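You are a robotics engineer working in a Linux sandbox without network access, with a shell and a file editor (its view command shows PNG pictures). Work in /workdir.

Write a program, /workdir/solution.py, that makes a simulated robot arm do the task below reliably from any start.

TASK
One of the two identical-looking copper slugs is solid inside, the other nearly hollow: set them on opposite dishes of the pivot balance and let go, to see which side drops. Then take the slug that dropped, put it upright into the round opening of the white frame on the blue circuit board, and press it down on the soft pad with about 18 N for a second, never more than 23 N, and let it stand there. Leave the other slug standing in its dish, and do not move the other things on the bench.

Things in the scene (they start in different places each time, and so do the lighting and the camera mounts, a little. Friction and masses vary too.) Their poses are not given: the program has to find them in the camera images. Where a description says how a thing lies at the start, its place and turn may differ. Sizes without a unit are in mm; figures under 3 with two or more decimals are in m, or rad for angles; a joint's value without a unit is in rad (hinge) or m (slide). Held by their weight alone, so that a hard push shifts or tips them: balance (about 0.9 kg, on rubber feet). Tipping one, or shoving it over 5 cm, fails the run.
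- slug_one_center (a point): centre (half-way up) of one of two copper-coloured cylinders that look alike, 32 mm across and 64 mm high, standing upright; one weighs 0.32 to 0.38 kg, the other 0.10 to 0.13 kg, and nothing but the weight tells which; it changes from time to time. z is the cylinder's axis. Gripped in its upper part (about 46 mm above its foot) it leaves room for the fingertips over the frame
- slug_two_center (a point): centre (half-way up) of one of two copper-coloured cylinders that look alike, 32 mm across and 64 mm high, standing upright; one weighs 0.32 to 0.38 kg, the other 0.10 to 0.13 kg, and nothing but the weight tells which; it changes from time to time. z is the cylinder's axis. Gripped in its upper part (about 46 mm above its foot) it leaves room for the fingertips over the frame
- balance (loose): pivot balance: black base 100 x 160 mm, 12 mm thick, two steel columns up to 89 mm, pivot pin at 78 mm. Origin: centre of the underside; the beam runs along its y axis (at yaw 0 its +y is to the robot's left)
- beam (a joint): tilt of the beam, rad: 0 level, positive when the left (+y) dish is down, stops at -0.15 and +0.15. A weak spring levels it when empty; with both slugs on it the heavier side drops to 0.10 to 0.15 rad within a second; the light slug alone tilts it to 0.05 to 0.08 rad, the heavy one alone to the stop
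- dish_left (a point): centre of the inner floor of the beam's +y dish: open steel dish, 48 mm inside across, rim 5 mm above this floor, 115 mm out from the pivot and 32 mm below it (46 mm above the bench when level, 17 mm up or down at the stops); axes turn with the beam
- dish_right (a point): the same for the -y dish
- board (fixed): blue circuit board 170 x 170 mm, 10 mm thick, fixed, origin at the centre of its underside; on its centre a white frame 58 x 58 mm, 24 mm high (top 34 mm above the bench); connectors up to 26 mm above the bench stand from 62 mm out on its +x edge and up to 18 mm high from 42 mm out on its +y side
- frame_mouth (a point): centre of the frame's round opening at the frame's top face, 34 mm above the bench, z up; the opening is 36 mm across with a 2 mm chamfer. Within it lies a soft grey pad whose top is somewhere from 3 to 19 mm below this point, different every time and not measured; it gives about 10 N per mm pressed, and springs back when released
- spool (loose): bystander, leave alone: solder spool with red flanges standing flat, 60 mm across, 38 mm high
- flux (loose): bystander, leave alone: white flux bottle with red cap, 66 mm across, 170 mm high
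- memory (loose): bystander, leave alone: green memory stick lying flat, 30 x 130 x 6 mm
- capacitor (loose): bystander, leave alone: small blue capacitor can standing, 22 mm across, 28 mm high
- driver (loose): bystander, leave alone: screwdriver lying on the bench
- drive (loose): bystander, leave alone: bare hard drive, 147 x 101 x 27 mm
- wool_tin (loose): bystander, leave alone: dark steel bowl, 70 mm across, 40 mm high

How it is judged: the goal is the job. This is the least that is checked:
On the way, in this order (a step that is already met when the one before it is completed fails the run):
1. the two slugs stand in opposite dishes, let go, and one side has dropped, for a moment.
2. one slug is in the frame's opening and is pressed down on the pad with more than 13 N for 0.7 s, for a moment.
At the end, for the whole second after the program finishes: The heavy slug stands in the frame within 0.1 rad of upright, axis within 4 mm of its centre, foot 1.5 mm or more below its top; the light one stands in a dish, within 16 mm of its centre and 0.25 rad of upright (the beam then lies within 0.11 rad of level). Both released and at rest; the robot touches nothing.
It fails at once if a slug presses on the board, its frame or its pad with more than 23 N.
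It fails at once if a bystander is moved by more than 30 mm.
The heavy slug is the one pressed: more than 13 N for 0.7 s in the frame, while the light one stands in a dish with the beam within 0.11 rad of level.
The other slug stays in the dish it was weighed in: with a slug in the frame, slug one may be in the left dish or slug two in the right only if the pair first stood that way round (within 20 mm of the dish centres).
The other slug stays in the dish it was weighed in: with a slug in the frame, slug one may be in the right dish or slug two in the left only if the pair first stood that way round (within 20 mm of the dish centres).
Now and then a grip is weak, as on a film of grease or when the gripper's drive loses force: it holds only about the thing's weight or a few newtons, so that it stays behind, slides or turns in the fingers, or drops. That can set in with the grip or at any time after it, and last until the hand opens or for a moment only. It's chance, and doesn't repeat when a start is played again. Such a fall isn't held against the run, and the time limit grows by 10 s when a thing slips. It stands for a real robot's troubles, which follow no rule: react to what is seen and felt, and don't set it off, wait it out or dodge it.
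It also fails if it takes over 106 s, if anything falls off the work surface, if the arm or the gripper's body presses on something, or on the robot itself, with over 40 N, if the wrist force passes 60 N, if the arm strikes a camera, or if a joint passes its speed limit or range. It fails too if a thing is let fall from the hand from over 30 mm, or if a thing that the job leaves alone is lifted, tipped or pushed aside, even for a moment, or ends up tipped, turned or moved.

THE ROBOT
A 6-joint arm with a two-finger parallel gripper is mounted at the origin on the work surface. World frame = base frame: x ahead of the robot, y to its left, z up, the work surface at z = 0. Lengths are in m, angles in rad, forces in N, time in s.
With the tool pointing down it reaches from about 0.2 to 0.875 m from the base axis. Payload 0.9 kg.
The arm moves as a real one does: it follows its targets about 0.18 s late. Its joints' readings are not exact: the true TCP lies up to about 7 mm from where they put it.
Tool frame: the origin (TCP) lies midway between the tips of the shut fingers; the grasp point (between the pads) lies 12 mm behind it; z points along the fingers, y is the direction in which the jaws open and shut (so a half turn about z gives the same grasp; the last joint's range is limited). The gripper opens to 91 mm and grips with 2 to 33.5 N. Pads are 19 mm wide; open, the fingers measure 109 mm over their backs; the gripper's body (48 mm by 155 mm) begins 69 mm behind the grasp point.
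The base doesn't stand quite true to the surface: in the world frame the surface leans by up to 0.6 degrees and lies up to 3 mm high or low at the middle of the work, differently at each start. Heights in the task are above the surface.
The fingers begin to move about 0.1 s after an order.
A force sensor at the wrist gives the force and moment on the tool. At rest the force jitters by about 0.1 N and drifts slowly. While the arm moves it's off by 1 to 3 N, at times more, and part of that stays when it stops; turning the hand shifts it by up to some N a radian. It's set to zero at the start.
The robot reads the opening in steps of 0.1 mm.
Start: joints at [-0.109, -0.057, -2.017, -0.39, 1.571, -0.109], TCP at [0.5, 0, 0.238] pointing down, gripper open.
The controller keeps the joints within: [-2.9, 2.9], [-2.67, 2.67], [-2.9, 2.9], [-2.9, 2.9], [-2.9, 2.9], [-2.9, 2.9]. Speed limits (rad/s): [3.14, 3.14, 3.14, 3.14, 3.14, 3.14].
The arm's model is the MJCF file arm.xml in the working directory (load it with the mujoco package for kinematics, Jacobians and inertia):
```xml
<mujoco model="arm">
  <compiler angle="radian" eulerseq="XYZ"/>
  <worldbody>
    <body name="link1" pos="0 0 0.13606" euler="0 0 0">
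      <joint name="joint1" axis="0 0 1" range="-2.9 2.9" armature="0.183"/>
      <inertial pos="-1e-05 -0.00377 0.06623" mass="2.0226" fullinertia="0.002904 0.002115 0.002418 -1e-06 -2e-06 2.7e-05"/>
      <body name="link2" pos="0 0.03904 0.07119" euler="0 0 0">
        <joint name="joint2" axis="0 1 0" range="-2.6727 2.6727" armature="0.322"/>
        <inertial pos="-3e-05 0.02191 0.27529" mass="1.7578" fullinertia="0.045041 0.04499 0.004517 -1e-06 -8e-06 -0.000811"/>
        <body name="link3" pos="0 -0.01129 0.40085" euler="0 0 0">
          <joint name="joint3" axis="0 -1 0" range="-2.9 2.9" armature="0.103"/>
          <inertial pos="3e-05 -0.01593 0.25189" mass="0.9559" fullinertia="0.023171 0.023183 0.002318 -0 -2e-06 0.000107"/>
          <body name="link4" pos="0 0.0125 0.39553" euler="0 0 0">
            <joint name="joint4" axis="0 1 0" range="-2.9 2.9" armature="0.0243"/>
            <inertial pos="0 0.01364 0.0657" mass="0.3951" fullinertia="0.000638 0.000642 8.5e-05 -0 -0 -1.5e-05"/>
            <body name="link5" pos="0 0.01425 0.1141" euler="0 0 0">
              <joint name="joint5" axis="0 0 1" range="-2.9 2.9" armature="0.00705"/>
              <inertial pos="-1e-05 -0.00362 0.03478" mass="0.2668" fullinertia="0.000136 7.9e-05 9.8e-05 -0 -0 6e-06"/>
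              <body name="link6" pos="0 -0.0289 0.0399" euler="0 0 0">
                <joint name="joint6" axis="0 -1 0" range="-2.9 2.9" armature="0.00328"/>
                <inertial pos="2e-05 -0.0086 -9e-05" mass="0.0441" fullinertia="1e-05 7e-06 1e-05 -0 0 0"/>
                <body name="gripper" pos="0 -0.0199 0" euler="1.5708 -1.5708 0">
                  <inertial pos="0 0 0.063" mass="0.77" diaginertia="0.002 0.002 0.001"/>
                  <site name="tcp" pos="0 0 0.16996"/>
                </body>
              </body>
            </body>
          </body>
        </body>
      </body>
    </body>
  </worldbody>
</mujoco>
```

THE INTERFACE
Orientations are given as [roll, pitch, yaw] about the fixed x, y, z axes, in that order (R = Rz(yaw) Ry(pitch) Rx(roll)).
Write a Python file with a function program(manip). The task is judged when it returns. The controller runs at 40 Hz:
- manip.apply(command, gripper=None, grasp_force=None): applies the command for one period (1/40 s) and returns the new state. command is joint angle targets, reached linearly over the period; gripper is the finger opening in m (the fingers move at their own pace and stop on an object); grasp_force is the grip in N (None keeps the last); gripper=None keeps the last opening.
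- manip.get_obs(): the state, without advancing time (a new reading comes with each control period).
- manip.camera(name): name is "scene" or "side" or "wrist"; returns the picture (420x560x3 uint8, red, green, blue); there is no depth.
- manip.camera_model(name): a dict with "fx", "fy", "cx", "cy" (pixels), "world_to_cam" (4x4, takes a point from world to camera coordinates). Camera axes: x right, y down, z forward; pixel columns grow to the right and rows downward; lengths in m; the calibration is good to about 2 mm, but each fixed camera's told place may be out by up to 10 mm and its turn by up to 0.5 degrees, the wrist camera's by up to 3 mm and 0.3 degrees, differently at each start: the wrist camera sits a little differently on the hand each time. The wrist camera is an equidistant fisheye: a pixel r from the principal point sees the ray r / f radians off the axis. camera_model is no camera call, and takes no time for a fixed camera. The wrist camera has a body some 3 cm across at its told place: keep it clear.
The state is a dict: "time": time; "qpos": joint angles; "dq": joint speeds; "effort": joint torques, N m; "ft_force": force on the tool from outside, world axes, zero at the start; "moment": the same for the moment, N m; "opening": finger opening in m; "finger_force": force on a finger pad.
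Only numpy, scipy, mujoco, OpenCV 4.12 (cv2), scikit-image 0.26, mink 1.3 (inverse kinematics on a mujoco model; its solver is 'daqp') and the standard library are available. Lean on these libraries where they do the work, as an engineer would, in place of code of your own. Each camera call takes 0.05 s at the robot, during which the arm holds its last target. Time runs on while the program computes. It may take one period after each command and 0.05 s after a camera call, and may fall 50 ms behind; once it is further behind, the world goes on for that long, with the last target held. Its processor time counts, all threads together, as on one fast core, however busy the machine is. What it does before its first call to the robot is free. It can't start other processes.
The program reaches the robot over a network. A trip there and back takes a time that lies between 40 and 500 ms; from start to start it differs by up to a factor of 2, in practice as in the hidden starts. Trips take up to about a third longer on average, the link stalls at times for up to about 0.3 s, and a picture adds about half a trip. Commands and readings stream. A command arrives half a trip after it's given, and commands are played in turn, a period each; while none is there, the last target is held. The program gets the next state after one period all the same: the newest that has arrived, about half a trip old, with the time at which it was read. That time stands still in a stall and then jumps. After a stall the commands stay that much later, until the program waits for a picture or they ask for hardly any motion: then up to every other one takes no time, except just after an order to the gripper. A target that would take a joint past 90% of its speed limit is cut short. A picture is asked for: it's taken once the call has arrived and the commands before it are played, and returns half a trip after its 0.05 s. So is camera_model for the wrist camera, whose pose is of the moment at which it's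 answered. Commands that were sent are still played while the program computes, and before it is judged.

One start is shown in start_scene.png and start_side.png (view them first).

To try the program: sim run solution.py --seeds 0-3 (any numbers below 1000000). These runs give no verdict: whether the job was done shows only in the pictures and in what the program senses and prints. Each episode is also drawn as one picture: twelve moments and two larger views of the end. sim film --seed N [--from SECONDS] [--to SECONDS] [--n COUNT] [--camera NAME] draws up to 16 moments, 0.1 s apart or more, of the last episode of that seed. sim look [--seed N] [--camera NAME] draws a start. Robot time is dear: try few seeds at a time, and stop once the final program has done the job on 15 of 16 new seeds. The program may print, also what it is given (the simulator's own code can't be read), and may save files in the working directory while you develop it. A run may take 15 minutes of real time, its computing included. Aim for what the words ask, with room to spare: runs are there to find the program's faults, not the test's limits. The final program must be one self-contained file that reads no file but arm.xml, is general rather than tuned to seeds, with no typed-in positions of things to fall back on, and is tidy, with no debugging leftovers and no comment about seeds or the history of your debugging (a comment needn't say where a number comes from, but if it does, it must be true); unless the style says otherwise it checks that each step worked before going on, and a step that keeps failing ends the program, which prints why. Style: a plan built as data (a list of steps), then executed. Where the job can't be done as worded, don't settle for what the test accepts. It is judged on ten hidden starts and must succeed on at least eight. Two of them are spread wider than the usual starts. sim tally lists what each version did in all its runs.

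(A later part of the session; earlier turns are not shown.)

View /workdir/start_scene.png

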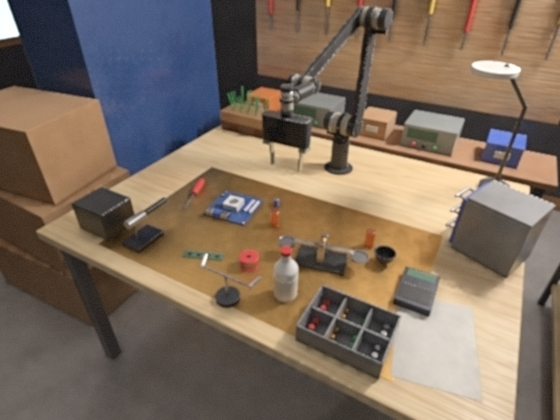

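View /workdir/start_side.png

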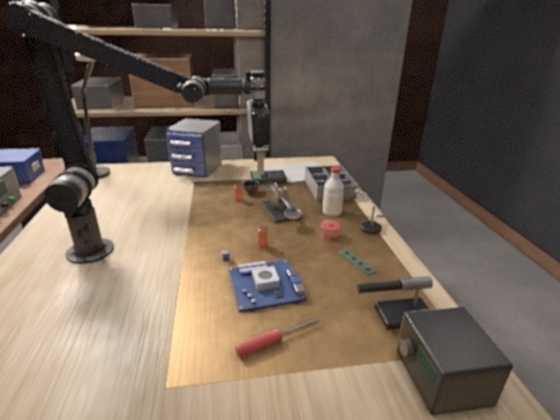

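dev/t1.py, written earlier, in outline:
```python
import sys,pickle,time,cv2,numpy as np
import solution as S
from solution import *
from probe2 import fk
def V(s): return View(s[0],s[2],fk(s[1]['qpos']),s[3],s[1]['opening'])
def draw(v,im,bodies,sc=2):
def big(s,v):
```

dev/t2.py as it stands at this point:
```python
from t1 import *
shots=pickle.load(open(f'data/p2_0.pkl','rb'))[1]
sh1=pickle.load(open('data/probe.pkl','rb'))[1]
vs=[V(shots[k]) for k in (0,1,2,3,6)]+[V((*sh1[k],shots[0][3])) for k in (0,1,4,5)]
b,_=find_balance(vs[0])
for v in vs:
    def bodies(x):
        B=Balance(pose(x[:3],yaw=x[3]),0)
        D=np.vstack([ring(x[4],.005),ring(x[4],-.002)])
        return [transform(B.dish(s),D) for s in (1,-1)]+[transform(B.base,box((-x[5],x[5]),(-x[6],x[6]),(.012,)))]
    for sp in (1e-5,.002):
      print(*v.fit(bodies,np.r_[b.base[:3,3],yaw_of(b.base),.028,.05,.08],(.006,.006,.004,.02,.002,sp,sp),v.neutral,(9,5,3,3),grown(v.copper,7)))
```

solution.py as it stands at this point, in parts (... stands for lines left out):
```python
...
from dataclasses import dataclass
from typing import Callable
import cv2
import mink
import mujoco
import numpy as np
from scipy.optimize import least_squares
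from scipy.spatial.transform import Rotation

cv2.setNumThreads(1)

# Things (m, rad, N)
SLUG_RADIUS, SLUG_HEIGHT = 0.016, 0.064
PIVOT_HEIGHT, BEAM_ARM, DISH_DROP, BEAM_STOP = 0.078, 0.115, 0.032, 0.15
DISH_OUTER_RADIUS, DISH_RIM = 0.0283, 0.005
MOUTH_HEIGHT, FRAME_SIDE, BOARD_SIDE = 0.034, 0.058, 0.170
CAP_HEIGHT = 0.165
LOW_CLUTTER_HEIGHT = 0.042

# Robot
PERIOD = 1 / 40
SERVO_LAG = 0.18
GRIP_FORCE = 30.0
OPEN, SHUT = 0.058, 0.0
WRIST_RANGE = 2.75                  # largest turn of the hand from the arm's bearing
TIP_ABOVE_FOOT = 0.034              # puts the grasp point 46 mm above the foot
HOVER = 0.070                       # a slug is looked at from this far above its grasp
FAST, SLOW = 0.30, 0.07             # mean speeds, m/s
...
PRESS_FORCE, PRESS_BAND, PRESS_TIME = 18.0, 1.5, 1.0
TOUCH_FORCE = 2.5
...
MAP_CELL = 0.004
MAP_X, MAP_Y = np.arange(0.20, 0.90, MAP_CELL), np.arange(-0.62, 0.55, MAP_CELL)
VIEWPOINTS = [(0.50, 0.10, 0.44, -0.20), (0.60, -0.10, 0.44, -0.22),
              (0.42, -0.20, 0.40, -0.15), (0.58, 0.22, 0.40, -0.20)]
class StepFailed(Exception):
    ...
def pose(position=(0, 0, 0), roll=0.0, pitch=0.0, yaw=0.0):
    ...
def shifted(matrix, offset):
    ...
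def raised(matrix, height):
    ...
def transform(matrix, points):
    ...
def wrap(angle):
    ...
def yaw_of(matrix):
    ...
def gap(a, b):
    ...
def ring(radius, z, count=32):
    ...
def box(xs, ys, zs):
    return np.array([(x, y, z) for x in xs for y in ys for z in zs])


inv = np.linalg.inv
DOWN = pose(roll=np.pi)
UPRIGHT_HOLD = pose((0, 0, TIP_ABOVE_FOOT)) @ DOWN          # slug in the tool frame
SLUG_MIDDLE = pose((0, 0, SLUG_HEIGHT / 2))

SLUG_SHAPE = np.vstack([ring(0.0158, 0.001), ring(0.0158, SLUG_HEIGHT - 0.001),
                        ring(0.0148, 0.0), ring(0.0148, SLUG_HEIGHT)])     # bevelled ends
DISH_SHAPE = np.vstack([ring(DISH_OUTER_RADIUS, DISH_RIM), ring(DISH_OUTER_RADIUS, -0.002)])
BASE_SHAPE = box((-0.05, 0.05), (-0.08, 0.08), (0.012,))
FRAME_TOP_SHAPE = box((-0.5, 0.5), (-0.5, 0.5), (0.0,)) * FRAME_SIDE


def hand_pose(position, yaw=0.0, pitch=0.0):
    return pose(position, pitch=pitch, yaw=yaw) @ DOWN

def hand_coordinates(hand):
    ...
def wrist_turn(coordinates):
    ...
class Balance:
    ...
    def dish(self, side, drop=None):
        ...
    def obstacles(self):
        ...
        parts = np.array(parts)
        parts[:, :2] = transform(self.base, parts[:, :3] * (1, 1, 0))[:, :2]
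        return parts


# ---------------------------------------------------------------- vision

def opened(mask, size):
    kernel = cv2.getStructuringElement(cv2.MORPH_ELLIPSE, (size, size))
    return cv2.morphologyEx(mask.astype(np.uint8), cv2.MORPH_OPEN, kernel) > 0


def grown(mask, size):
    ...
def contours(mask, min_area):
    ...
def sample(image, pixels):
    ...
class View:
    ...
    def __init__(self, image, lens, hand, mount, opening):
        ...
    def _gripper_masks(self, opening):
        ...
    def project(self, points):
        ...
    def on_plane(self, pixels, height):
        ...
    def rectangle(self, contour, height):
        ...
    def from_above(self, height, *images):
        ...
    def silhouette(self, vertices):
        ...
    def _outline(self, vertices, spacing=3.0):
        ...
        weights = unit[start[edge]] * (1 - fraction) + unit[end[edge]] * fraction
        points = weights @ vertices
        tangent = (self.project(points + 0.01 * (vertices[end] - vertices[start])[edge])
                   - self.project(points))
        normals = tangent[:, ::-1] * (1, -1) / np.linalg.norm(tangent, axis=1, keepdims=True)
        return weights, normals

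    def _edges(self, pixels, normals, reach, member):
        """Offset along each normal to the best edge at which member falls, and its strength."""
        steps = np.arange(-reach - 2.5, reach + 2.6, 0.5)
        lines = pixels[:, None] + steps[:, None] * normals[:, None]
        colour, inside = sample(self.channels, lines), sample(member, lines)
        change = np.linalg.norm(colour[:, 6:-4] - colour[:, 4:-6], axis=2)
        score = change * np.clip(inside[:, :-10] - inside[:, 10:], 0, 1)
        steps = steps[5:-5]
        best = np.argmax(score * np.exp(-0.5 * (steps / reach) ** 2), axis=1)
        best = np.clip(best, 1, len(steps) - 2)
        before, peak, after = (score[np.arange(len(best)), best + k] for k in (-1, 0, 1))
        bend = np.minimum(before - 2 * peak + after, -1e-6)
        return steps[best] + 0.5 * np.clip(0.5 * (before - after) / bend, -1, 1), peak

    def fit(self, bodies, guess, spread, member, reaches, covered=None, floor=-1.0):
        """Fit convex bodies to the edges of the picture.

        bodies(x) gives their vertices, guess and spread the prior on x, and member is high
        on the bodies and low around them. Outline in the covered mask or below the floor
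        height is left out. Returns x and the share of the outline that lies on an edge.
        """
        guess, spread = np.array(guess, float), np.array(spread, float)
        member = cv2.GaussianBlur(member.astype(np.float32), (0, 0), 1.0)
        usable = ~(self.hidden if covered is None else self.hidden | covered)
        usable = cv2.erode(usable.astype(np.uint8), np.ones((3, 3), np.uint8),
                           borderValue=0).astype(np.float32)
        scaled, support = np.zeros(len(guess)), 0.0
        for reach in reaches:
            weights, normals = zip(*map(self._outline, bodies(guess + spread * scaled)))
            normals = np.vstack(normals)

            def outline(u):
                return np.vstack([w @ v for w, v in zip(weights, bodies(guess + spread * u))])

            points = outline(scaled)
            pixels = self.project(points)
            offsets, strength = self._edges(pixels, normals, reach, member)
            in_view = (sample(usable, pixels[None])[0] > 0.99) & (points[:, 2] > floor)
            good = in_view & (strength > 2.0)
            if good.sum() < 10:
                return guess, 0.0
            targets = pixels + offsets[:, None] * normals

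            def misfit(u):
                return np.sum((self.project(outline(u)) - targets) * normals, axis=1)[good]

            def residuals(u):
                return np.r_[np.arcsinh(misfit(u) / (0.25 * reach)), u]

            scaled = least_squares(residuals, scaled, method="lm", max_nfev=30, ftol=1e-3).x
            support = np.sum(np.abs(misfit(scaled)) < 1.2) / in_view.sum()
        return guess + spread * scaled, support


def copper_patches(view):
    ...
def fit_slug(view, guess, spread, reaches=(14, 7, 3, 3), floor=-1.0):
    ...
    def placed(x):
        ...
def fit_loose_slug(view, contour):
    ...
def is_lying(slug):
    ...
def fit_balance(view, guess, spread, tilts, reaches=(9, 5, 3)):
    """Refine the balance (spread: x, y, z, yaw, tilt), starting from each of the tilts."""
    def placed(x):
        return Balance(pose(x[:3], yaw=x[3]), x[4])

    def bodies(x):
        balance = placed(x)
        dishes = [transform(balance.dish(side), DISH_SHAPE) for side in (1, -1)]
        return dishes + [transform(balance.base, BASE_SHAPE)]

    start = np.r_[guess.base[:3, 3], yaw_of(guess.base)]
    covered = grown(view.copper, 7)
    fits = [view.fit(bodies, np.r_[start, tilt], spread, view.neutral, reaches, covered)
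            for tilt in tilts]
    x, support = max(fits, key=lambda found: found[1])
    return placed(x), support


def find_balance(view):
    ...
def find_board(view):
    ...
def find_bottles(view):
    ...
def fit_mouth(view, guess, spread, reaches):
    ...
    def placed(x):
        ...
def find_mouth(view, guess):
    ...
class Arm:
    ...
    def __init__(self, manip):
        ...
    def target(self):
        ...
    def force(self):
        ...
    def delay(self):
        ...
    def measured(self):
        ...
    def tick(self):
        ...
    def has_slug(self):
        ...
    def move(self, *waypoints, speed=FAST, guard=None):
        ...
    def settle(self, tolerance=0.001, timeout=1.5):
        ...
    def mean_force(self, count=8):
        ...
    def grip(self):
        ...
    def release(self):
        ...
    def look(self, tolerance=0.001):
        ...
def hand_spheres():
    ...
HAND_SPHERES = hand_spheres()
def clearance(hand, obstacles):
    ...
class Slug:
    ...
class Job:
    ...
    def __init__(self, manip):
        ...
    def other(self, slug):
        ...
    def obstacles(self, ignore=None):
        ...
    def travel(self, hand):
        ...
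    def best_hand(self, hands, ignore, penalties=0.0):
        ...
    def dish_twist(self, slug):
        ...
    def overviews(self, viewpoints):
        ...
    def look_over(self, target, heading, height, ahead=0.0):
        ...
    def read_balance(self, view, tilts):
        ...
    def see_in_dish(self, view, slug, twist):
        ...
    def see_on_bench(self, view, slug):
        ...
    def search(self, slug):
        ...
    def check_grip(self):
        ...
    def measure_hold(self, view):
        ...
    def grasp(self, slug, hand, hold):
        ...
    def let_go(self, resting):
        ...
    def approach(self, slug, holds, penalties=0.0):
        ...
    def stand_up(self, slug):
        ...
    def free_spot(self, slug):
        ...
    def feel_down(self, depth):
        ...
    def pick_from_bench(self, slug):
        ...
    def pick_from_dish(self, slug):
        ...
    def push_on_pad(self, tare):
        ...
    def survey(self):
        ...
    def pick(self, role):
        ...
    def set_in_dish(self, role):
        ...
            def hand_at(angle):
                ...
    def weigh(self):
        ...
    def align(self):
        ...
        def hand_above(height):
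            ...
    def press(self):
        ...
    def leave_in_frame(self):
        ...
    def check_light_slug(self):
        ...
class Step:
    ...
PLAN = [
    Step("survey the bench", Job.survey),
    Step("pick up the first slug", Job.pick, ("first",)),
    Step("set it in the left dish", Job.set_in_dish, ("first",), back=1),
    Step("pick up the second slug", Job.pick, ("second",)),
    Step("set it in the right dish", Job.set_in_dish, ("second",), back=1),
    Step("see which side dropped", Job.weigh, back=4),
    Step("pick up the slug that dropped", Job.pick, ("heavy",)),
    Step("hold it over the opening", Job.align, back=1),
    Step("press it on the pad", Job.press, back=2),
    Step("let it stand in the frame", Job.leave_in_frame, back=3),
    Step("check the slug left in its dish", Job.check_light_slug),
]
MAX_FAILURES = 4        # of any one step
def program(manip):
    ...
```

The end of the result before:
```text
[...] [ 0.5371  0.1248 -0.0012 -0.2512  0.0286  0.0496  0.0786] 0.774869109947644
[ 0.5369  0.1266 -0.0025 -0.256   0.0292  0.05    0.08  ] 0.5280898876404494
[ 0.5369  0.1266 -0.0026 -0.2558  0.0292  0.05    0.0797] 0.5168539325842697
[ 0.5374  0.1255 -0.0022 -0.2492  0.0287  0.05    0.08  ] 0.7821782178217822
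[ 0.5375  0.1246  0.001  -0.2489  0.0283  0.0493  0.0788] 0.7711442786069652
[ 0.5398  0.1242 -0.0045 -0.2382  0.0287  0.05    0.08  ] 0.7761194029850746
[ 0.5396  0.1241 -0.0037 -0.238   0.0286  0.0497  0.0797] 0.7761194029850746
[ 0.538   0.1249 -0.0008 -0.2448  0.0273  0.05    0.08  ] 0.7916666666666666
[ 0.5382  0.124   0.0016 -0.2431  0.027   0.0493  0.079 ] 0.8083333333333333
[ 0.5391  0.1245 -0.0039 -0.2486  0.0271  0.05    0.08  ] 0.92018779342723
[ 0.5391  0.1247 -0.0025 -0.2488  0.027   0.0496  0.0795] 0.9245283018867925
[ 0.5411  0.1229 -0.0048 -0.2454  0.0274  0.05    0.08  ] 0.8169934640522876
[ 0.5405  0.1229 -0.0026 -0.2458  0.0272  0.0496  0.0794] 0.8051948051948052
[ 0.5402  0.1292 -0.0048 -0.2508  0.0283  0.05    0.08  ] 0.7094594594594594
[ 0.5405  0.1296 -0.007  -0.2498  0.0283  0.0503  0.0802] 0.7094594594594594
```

```bash
cd /workdir; cat > dev/t2.py <<'EOF'
from t1 import *
shots=pickle.load(open(f'data/p2_0.pkl','rb'))[1]
sh1=pickle.load(open('data/probe.pkl','rb'))[1]
ss=[shots[k] for k in (0,1,2,3,6)]+[(*sh1[k],shots[0][3]) for k in (0,1,4,5)]
vs=[V(s) for s in ss]
b,_=find_balance(vs[0]); out=[]
for v,s in zip(vs,ss):
  for w in (1,0):
    v.channels[...,0]*=w
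    def bodies(x): return [ring(x[2],.049)+(x[0],x[1],0)]
    x,q=v.fit(bodies,(.51,.013,.028),(.01,.01,.01),v.neutral,(9,5,3,3),grown(v.copper,7)); print(w,x,round(q,2),v.camera[:3,3],end='   ')
  print()
  g=np.stack(np.meshgrid(np.linspace(.04,-.04,400)+x[0],np.linspace(.04,-.04,400)+x[1],[.049],indexing='ij'),-1)[:,:,0]
  im=cv2.remap(s[0][...,::-1].copy(),v.project(g).astype(np.float32),None,cv2.INTER_CUBIC)
  for r in (24,28):
    for a in np.linspace(0,6.28,24): cv2.circle(im,(int(200+5*r*np.cos(a)),int(200+5*r*np.sin(a))),1,(0,0,255),-1)
  out.append(im)
cv2.imwrite('data/v.png',np.vstack([np.hstack(out[i*3:i*3+3]) for i in range(3)]))
EOF
python dev/t2.py
```

View /workdir/data/v.png

```text
1 [0.5114 0.014  0.0276] 0.92 [0.5599 0.0661 0.6202]   0 [0.5109 0.013  0.0287] 0.92 [0.5599 0.0661 0.6202]   
1 [0.5085 0.0131 0.0289] 0.76 [ 0.5329 -0.0427  0.2543]   0 [0.5084 0.0129 0.0291] 0.76 [ 0.5329 -0.0427  0.2543]   
1 [0.508  0.014  0.0293] 0.67 [ 0.5279 -0.0436  0.183 ]   0 [0.5079 0.014  0.0294] 0.68 [ 0.5279 -0.0436  0.183 ]   
1 [0.509  0.0135 0.0288] 0.77 [ 0.5278 -0.044   0.2988]   0 [0.5089 0.0132 0.029 ] 0.79 [ 0.5278 -0.044   0.2988]   
1 [0.5118 0.0122 0.0287] 0.8 [0.4553 0.0128 0.299 ]   0 [0.512  0.0119 0.0289] 0.9 [0.4553 0.0128 0.299 ]   
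1 [0.5104 0.0125 0.0278] 0.82 [0.5706 0.0171 0.3842]   0 [0.5094 0.0127 0.0288] 0.93 [0.5706 0.0171 0.3842]   
1 [0.5109 0.014  0.0274] 0.89 [0.522  0.1657 0.5086]   0 [0.5107 0.0126 0.0288] 0.92 [0.522  0.1657 0.5086]   
1 [0.5119 0.0119 0.0278] 0.8 [0.4344 0.0721 0.3986]   0 [0.5127 0.011  0.0288] 0.92 [0.4344 0.0721 0.3986]   
1 [0.5107 0.0161 0.0282] 0.63 [ 0.4657 -0.0721  0.3986]   0 [0.5113 0.016  0.0289] 0.75 [ 0.4657 -0.0721  0.3986]
```

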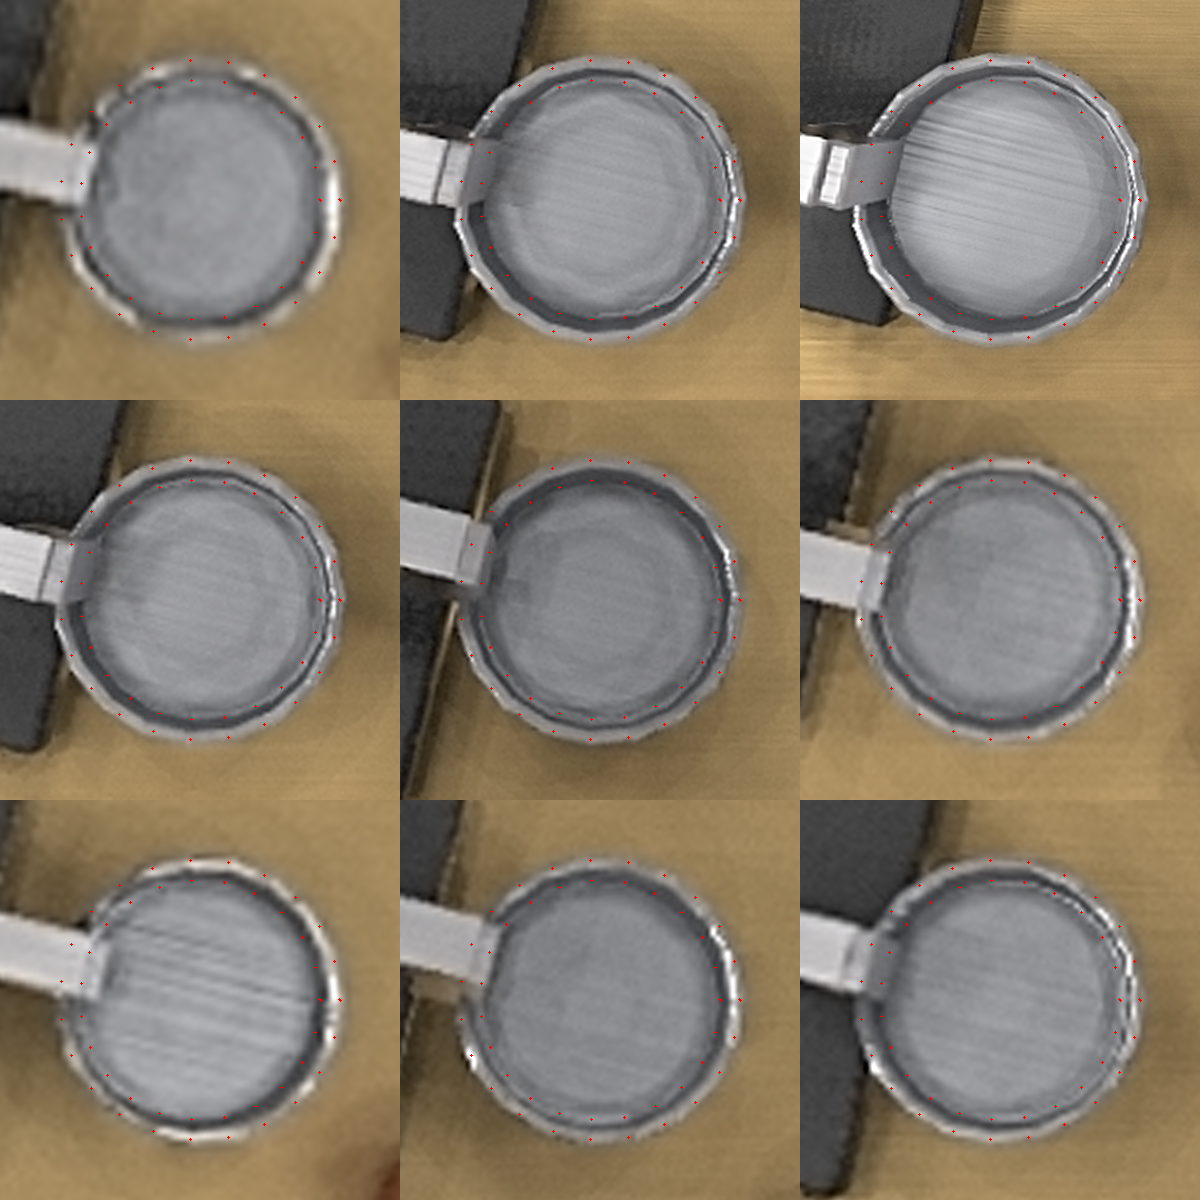

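```bash
cd /workdir; python - <<'EOF'
s=open('solution.py').read()
s=s.replace("DISH_SHAPE = np.vstack([ring(DISH_OUTER_RADIUS, DISH_RIM), ring(DISH_OUTER_RADIUS, -0.002)])","DISH_SHAPE = ring(DISH_OUTER_RADIUS, DISH_RIM)")
s=s.replace("0.0283, 0.005","0.0287, 0.005")
s=s.replace("def _edges(self, pixels, normals, reach, member):","def _edges(self, pixels, normals, reach, member, channels):")
s=s.replace("sample(self.channels, lines), sample(member, lines)","sample(self.channels, lines) * channels, sample(member, lines)")
s=s.replace("def fit(self, bodies, guess, spread, member, reaches, covered=None, floor=-1.0):","def fit(self, bodies, guess, spread, member, reaches, covered=None, floor=-1.0,\n            channels=(1, 1, 1)):")
s=s.replace("self._edges(pixels, normals, reach, member)","self._edges(pixels, normals, reach, member, channels)")
s=s.replace("""view.neutral, reaches, covered)
            for tilt in tilts]""","""view.neutral, reaches, covered,
                     channels=COLOUR_ONLY) for tilt in tilts]""")
s=s.replace("def opened(mask","COLOUR_ONLY = (0, 1.5, 0)       # channel weights that ignore highlights on bare steel\n\n\ndef opened(mask",1)
open('solution.py','w').write(s)
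EOF
cat > dev/t2.py <<'EOF'
from t1 import *
shots=pickle.load(open(f'data/p2_0.pkl','rb'))[1]
sh1=pickle.load(open('data/probe.pkl','rb'))[1]
vs=[V(shots[k]) for k in (0,1,2,3,6)]+[V((*sh1[k],shots[0][3])) for k in (0,1,4,5)]
b,_=find_balance(vs[0])
for v in vs:
    def bodies(x):
        B=Balance(pose(x[:3],yaw=x[3]),0)
        return [transform(B.dish(s),DISH_SHAPE) for s in (1,-1)]+[transform(B.base,box((-x[4],x[4]),(-x[5],x[5]),(.012,)))]
    print(*v.fit(bodies,np.r_[b.base[:3,3],yaw_of(b.base),.05,.08],(.006,.006,.004,.02,.002,.002),v.neutral,(9,5,3,3),grown(v.copper,7),channels=COLOUR_ONLY),end=' | ')
    b2,q=fit_balance(v,b,(0.006, 0.006, 0.003, 0.02, 0.05),[0.]); print(b2.base[:3,3],round(b2.tilt,3),round(q,2),b2.dish(-1)[:3,3])
EOF
python dev/t2.py
cat > dev/mk.py <<'EOF'
"""Build dev/run.py: solution.py plus a recorder (and optional extra test code)."""
import sys
s=open('solution.py').read()
s+='''

_program=program
def program(manip):
    import pickle,os,traceback,time
    log=[];shots=[];notes=[]
    class M:
        def __getattr__(s,n): return getattr(manip,n)
        def apply(s,q,**k):
            o=manip.apply(q,**k); log.append((np.array(q),o,k)); return o
        def camera(s,n):
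            im=manip.camera(n); shots.append([im,manip.get_obs(),[]]); return im
    fit=View.fit
    def rec(self,bodies,*a,**k):
        x,q=fit(self,bodies,*a,**k); shots[-1][2].append((bodies(x),q)); return x,q
    View.fit=rec
    jobs=[]
    ji=Job.__init__
    def init(self,m): jobs.append(self); ji(self,m)
    Job.__init__=init
    r=lambda a:np.round(np.array(a)*1e3,1)
    def after(name,f):
        g=getattr(Job,name)
        def w(self,*a,**k):
            o=g(self,*a,**k); notes.append((round(self.arm.state['time'],1),name,f(self,*a))); return o
        setattr(Job,name,w)
    after('measure_hold',lambda j,*a:(r(j.hold[:3,3]),round(j.hold[0,2],3)))
    after('read_balance',lambda j,*a:(r(j.balance.base[:3,3]),round(j.balance.tilt,3)))
    after('see_in_dish',lambda j,v,s,t:(s.side,r((inv(j.balance.dish(s.side))@s.pose)[:3,3])))
    after('see_on_bench',lambda j,v,s:(r(s.pose[:3,3]),is_lying(s.pose)))
    after('align',lambda j:r(j.mouth[:3,3]))
    after('leave_in_frame',lambda j:r(j.slugs['heavy'].pose[:3,3]-j.mouth[:3,3]))
    after('survey',lambda j:(r(j.balance.base[:3,3]),round(yaw_of(j.balance.base),2),r(j.mouth[:3,3]),r(j.bottles).tolist(),len(j.clutter)))
    try: _program(M())
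    except Exception: traceback.print_exc(); print(traceback.format_exc())
    i=0
    while os.path.exists(f'data/r{i}.pkl'): i+=1
    pickle.dump((log,shots,jobs[0].arm.lens,jobs[0].arm.mount,notes),open(f'data/r{i}.pkl','wb')); print('saved',i,'delay',round(jobs[0].arm.delay,2))
'''
if len(sys.argv)>1: s+=open(sys.argv[1]).read()
open('dev/run.py','w').write(s)
EOF
cat > dev/show.py <<'EOF'
from t1 import *
i=sys.argv[1]
log,shots,lens,mount,notes=pickle.load(open(f'data/r{i}.pkl','rb'))
for n in notes: print(*n)
out=[]
for im,o,fits in shots:
    v=View(im,lens,fk(o['qpos']),mount,o['opening']); im=im[...,::-1].copy()
    for b,q in fits:
        if q>.3: draw(v,im,b,1) if 0 else [im.__setitem__((min(max(int(round(p[1])),0),419),min(max(int(round(p[0])),0),559)),(0,255,0)) for bb_ in b for p in v.project(v._outline(bb_)[0]@bb_)]
    cv2.putText(im,f"{len(out)} t={o['time']:.1f} "+' '.join(f'{q:.2f}' for b,q in fits),(5,410),0,.5,(255,255,255)); out.append(im)
if len(sys.argv)>2: out=[out[int(k)] for k in sys.argv[2].split(',')]
w=4 if len(out)>9 else 3
while len(out)%w: out.append(out[0]*0)
cv2.imwrite('data/v.png',np.vstack([np.hstack(out[k:k+w]) for k in range(0,len(out),w)]))
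EOF
python dev/mk.py
```

```text
[ 0.5392  0.1246 -0.     -0.2472  0.0488  0.0789] 0.9032258064516129 | [ 0.539   0.1248 -0.0044] -0.009 0.9 [0.5109 0.0136 0.0405]
[ 0.5371  0.1236  0.0006 -0.2491  0.0487  0.0796] 0.765625 | [ 0.5365  0.1249 -0.0046] 0.046 0.72 [0.5087 0.012  0.0468]
[ 0.5368  0.1241  0.0012 -0.2493  0.0485  0.0797] 0.6460674157303371 | [ 0.5356  0.1252 -0.003 ] 0.036 0.57 [0.5084 0.0123 0.0472]
[ 0.5373  0.1242  0.0001 -0.2477  0.0488  0.0793] 0.7722772277227723 | [ 0.537   0.1253 -0.0031] 0.038 0.76 [0.5092 0.0125 0.0473]
[ 0.5388  0.1236 -0.0002 -0.2392  0.0487  0.0791] 0.8740740740740741 | [ 0.5406  0.1246 -0.0057] 0.051 0.86 [0.5115 0.0118 0.0462]
[ 0.5381  0.1241  0.0012 -0.2471  0.0488  0.0786] 0.889344262295082 | [ 0.5374  0.124  -0.0012] -0.018 0.79 [0.5092 0.0131 0.0428]
[ 0.5391  0.1248 -0.0002 -0.2492  0.0489  0.0787] 0.926605504587156 | [ 0.5393  0.1247 -0.0036] 0.007 0.89 [0.5108 0.0131 0.0433]
[ 0.5403  0.1228 -0.0011 -0.2451  0.0489  0.0785] 0.8782051282051282 | [ 0.542   0.1236 -0.0079] 0.048 0.87 [0.5129 0.0109 0.0436]
[ 0.5394  0.127  -0.0005 -0.2489  0.049   0.0795] 0.7755102040816326 | [ 0.5399  0.1282 -0.0057] 0.032 0.76 [0.5113 0.0158 0.044 ]
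```

```bash
cd /workdir; sed -i 's/BASE_SHAPE = box((-0.05, 0.05), (-0.08, 0.08), (0.012,))/BASE_SHAPE = box((-0.0488, 0.0488), (-0.079, 0.079), (0.012,))     # top face inside its bevel/' solution.py; python dev/t2.py | cut -d'|' -f2; python dev/mk.py; sim run dev/run.py --seeds 1; python dev/show.py 0
```

View /workdir/data/v.png

```text
 [ 0.5392  0.1245 -0.0004] -0.003 0.9 [0.5111 0.0131 0.0453]
 [ 0.537   0.1236 -0.0001] 0.002 0.77 [0.5086 0.0121 0.0462]
 [0.5366 0.1243 0.    ] 0.008 0.65 [0.5083 0.0126 0.047 ]
 [0.5373 0.124  0.0005] -0.003 0.77 [0.5091 0.0126 0.0462]
 [ 0.539   0.1237 -0.0007] 0.003 0.88 [0.5116 0.0119 0.0457]
 [0.538  0.1239 0.0007] -0.008 0.89 [0.5098 0.0127 0.0458]
 [ 0.5391  0.1249 -0.0004] 0.003 0.93 [0.5107 0.0133 0.046 ]
 [ 0.5403  0.1232 -0.0012] 0.009 0.88 [0.5122 0.0114 0.0459]
 [0.5393 0.1267 0.0003] -0.008 0.78 [0.511  0.0155 0.0454]
seed 1: ran (61.69 s, 0.27 s of it while the program computed)
  peaks (forces smoothed over 0.04 s; joint_speed as a share of its limit): {'wrist_N': 13.49, 'joint_speed': 0.7}
  printed:
      3.0 s  done: survey the bench
      8.2 s  done: pick up the first slug
     14.5 s  done: set it in the left dish
     19.6 s  done: pick up the second slug
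     26.4 s  done: set it in the right dish
    the left side dropped, by 0.147 rad
     28.6 s  done: see which side dropped
     34.7 s  done: pick up the slug that dropped
     40.8 s  done: hold it over the opening
    pressed with 16.9 N
     55.7 s  done: press it on the pad
     57.5 s  done: let it stand in the frame
     60.3 s  done: check the slug left in its dish
    saved 0 delay 0.3
seed 1 drawn, picture: /workdir/pics/film_5_1.png
1 run
5.1 see_on_bench (array([510.2, 147.9,  -7.5]), np.False_)
10.6 measure_hold (array([-0. , -1. , 29.5]), np.float64(0.011))
10.6 read_balance (array([583.3, 307.2,  -1.3]), np.float64(0.018))
14.5 read_balance (array([583.4, 307. ,  -1.6]), np.float64(0.16))
14.5 see_in_dish (1, array([ 0.8,  1.7, -1.4]))
16.5 see_on_bench (array([590. ,  93.2,  -5.9]), np.False_)
22.9 measure_hold (array([ 0.6, -1.4, 29.6]), np.float64(0.025))
22.9 read_balance (array([580.6, 302.9,  -3.2]), np.float64(0.132))
26.4 read_balance (array([580.7, 303. ,  -3.7]), np.float64(0.151))
26.4 see_in_dish (-1, array([-1.2, -1.5, -3.5]))
28.6 read_balance (array([580.5, 306. ,  -3.4]), np.float64(0.147))
28.6 see_in_dish (1, array([1.8, 2.3, 1. ]))
28.6 see_in_dish (-1, array([-0.9, -1.3, -1.7]))
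30.7 read_balance (array([583.5, 306.4,  -2.1]), np.float64(0.15))
30.7 see_in_dish (1, array([ 1.2,  1.7, -0.5]))
38.6 measure_hold (array([ 0.2, -1.7, 30.2]), np.float64(0.055))
40.4 measure_hold (array([-0.2, -1.1, 34.1]), np.float64(0.011))
60.3 read_balance (array([580.9, 306.2,  -3.8]), np.float64(-0.067))
60.3 see_in_dish (-1, array([-1.6, -1.2, -1. ]))
```

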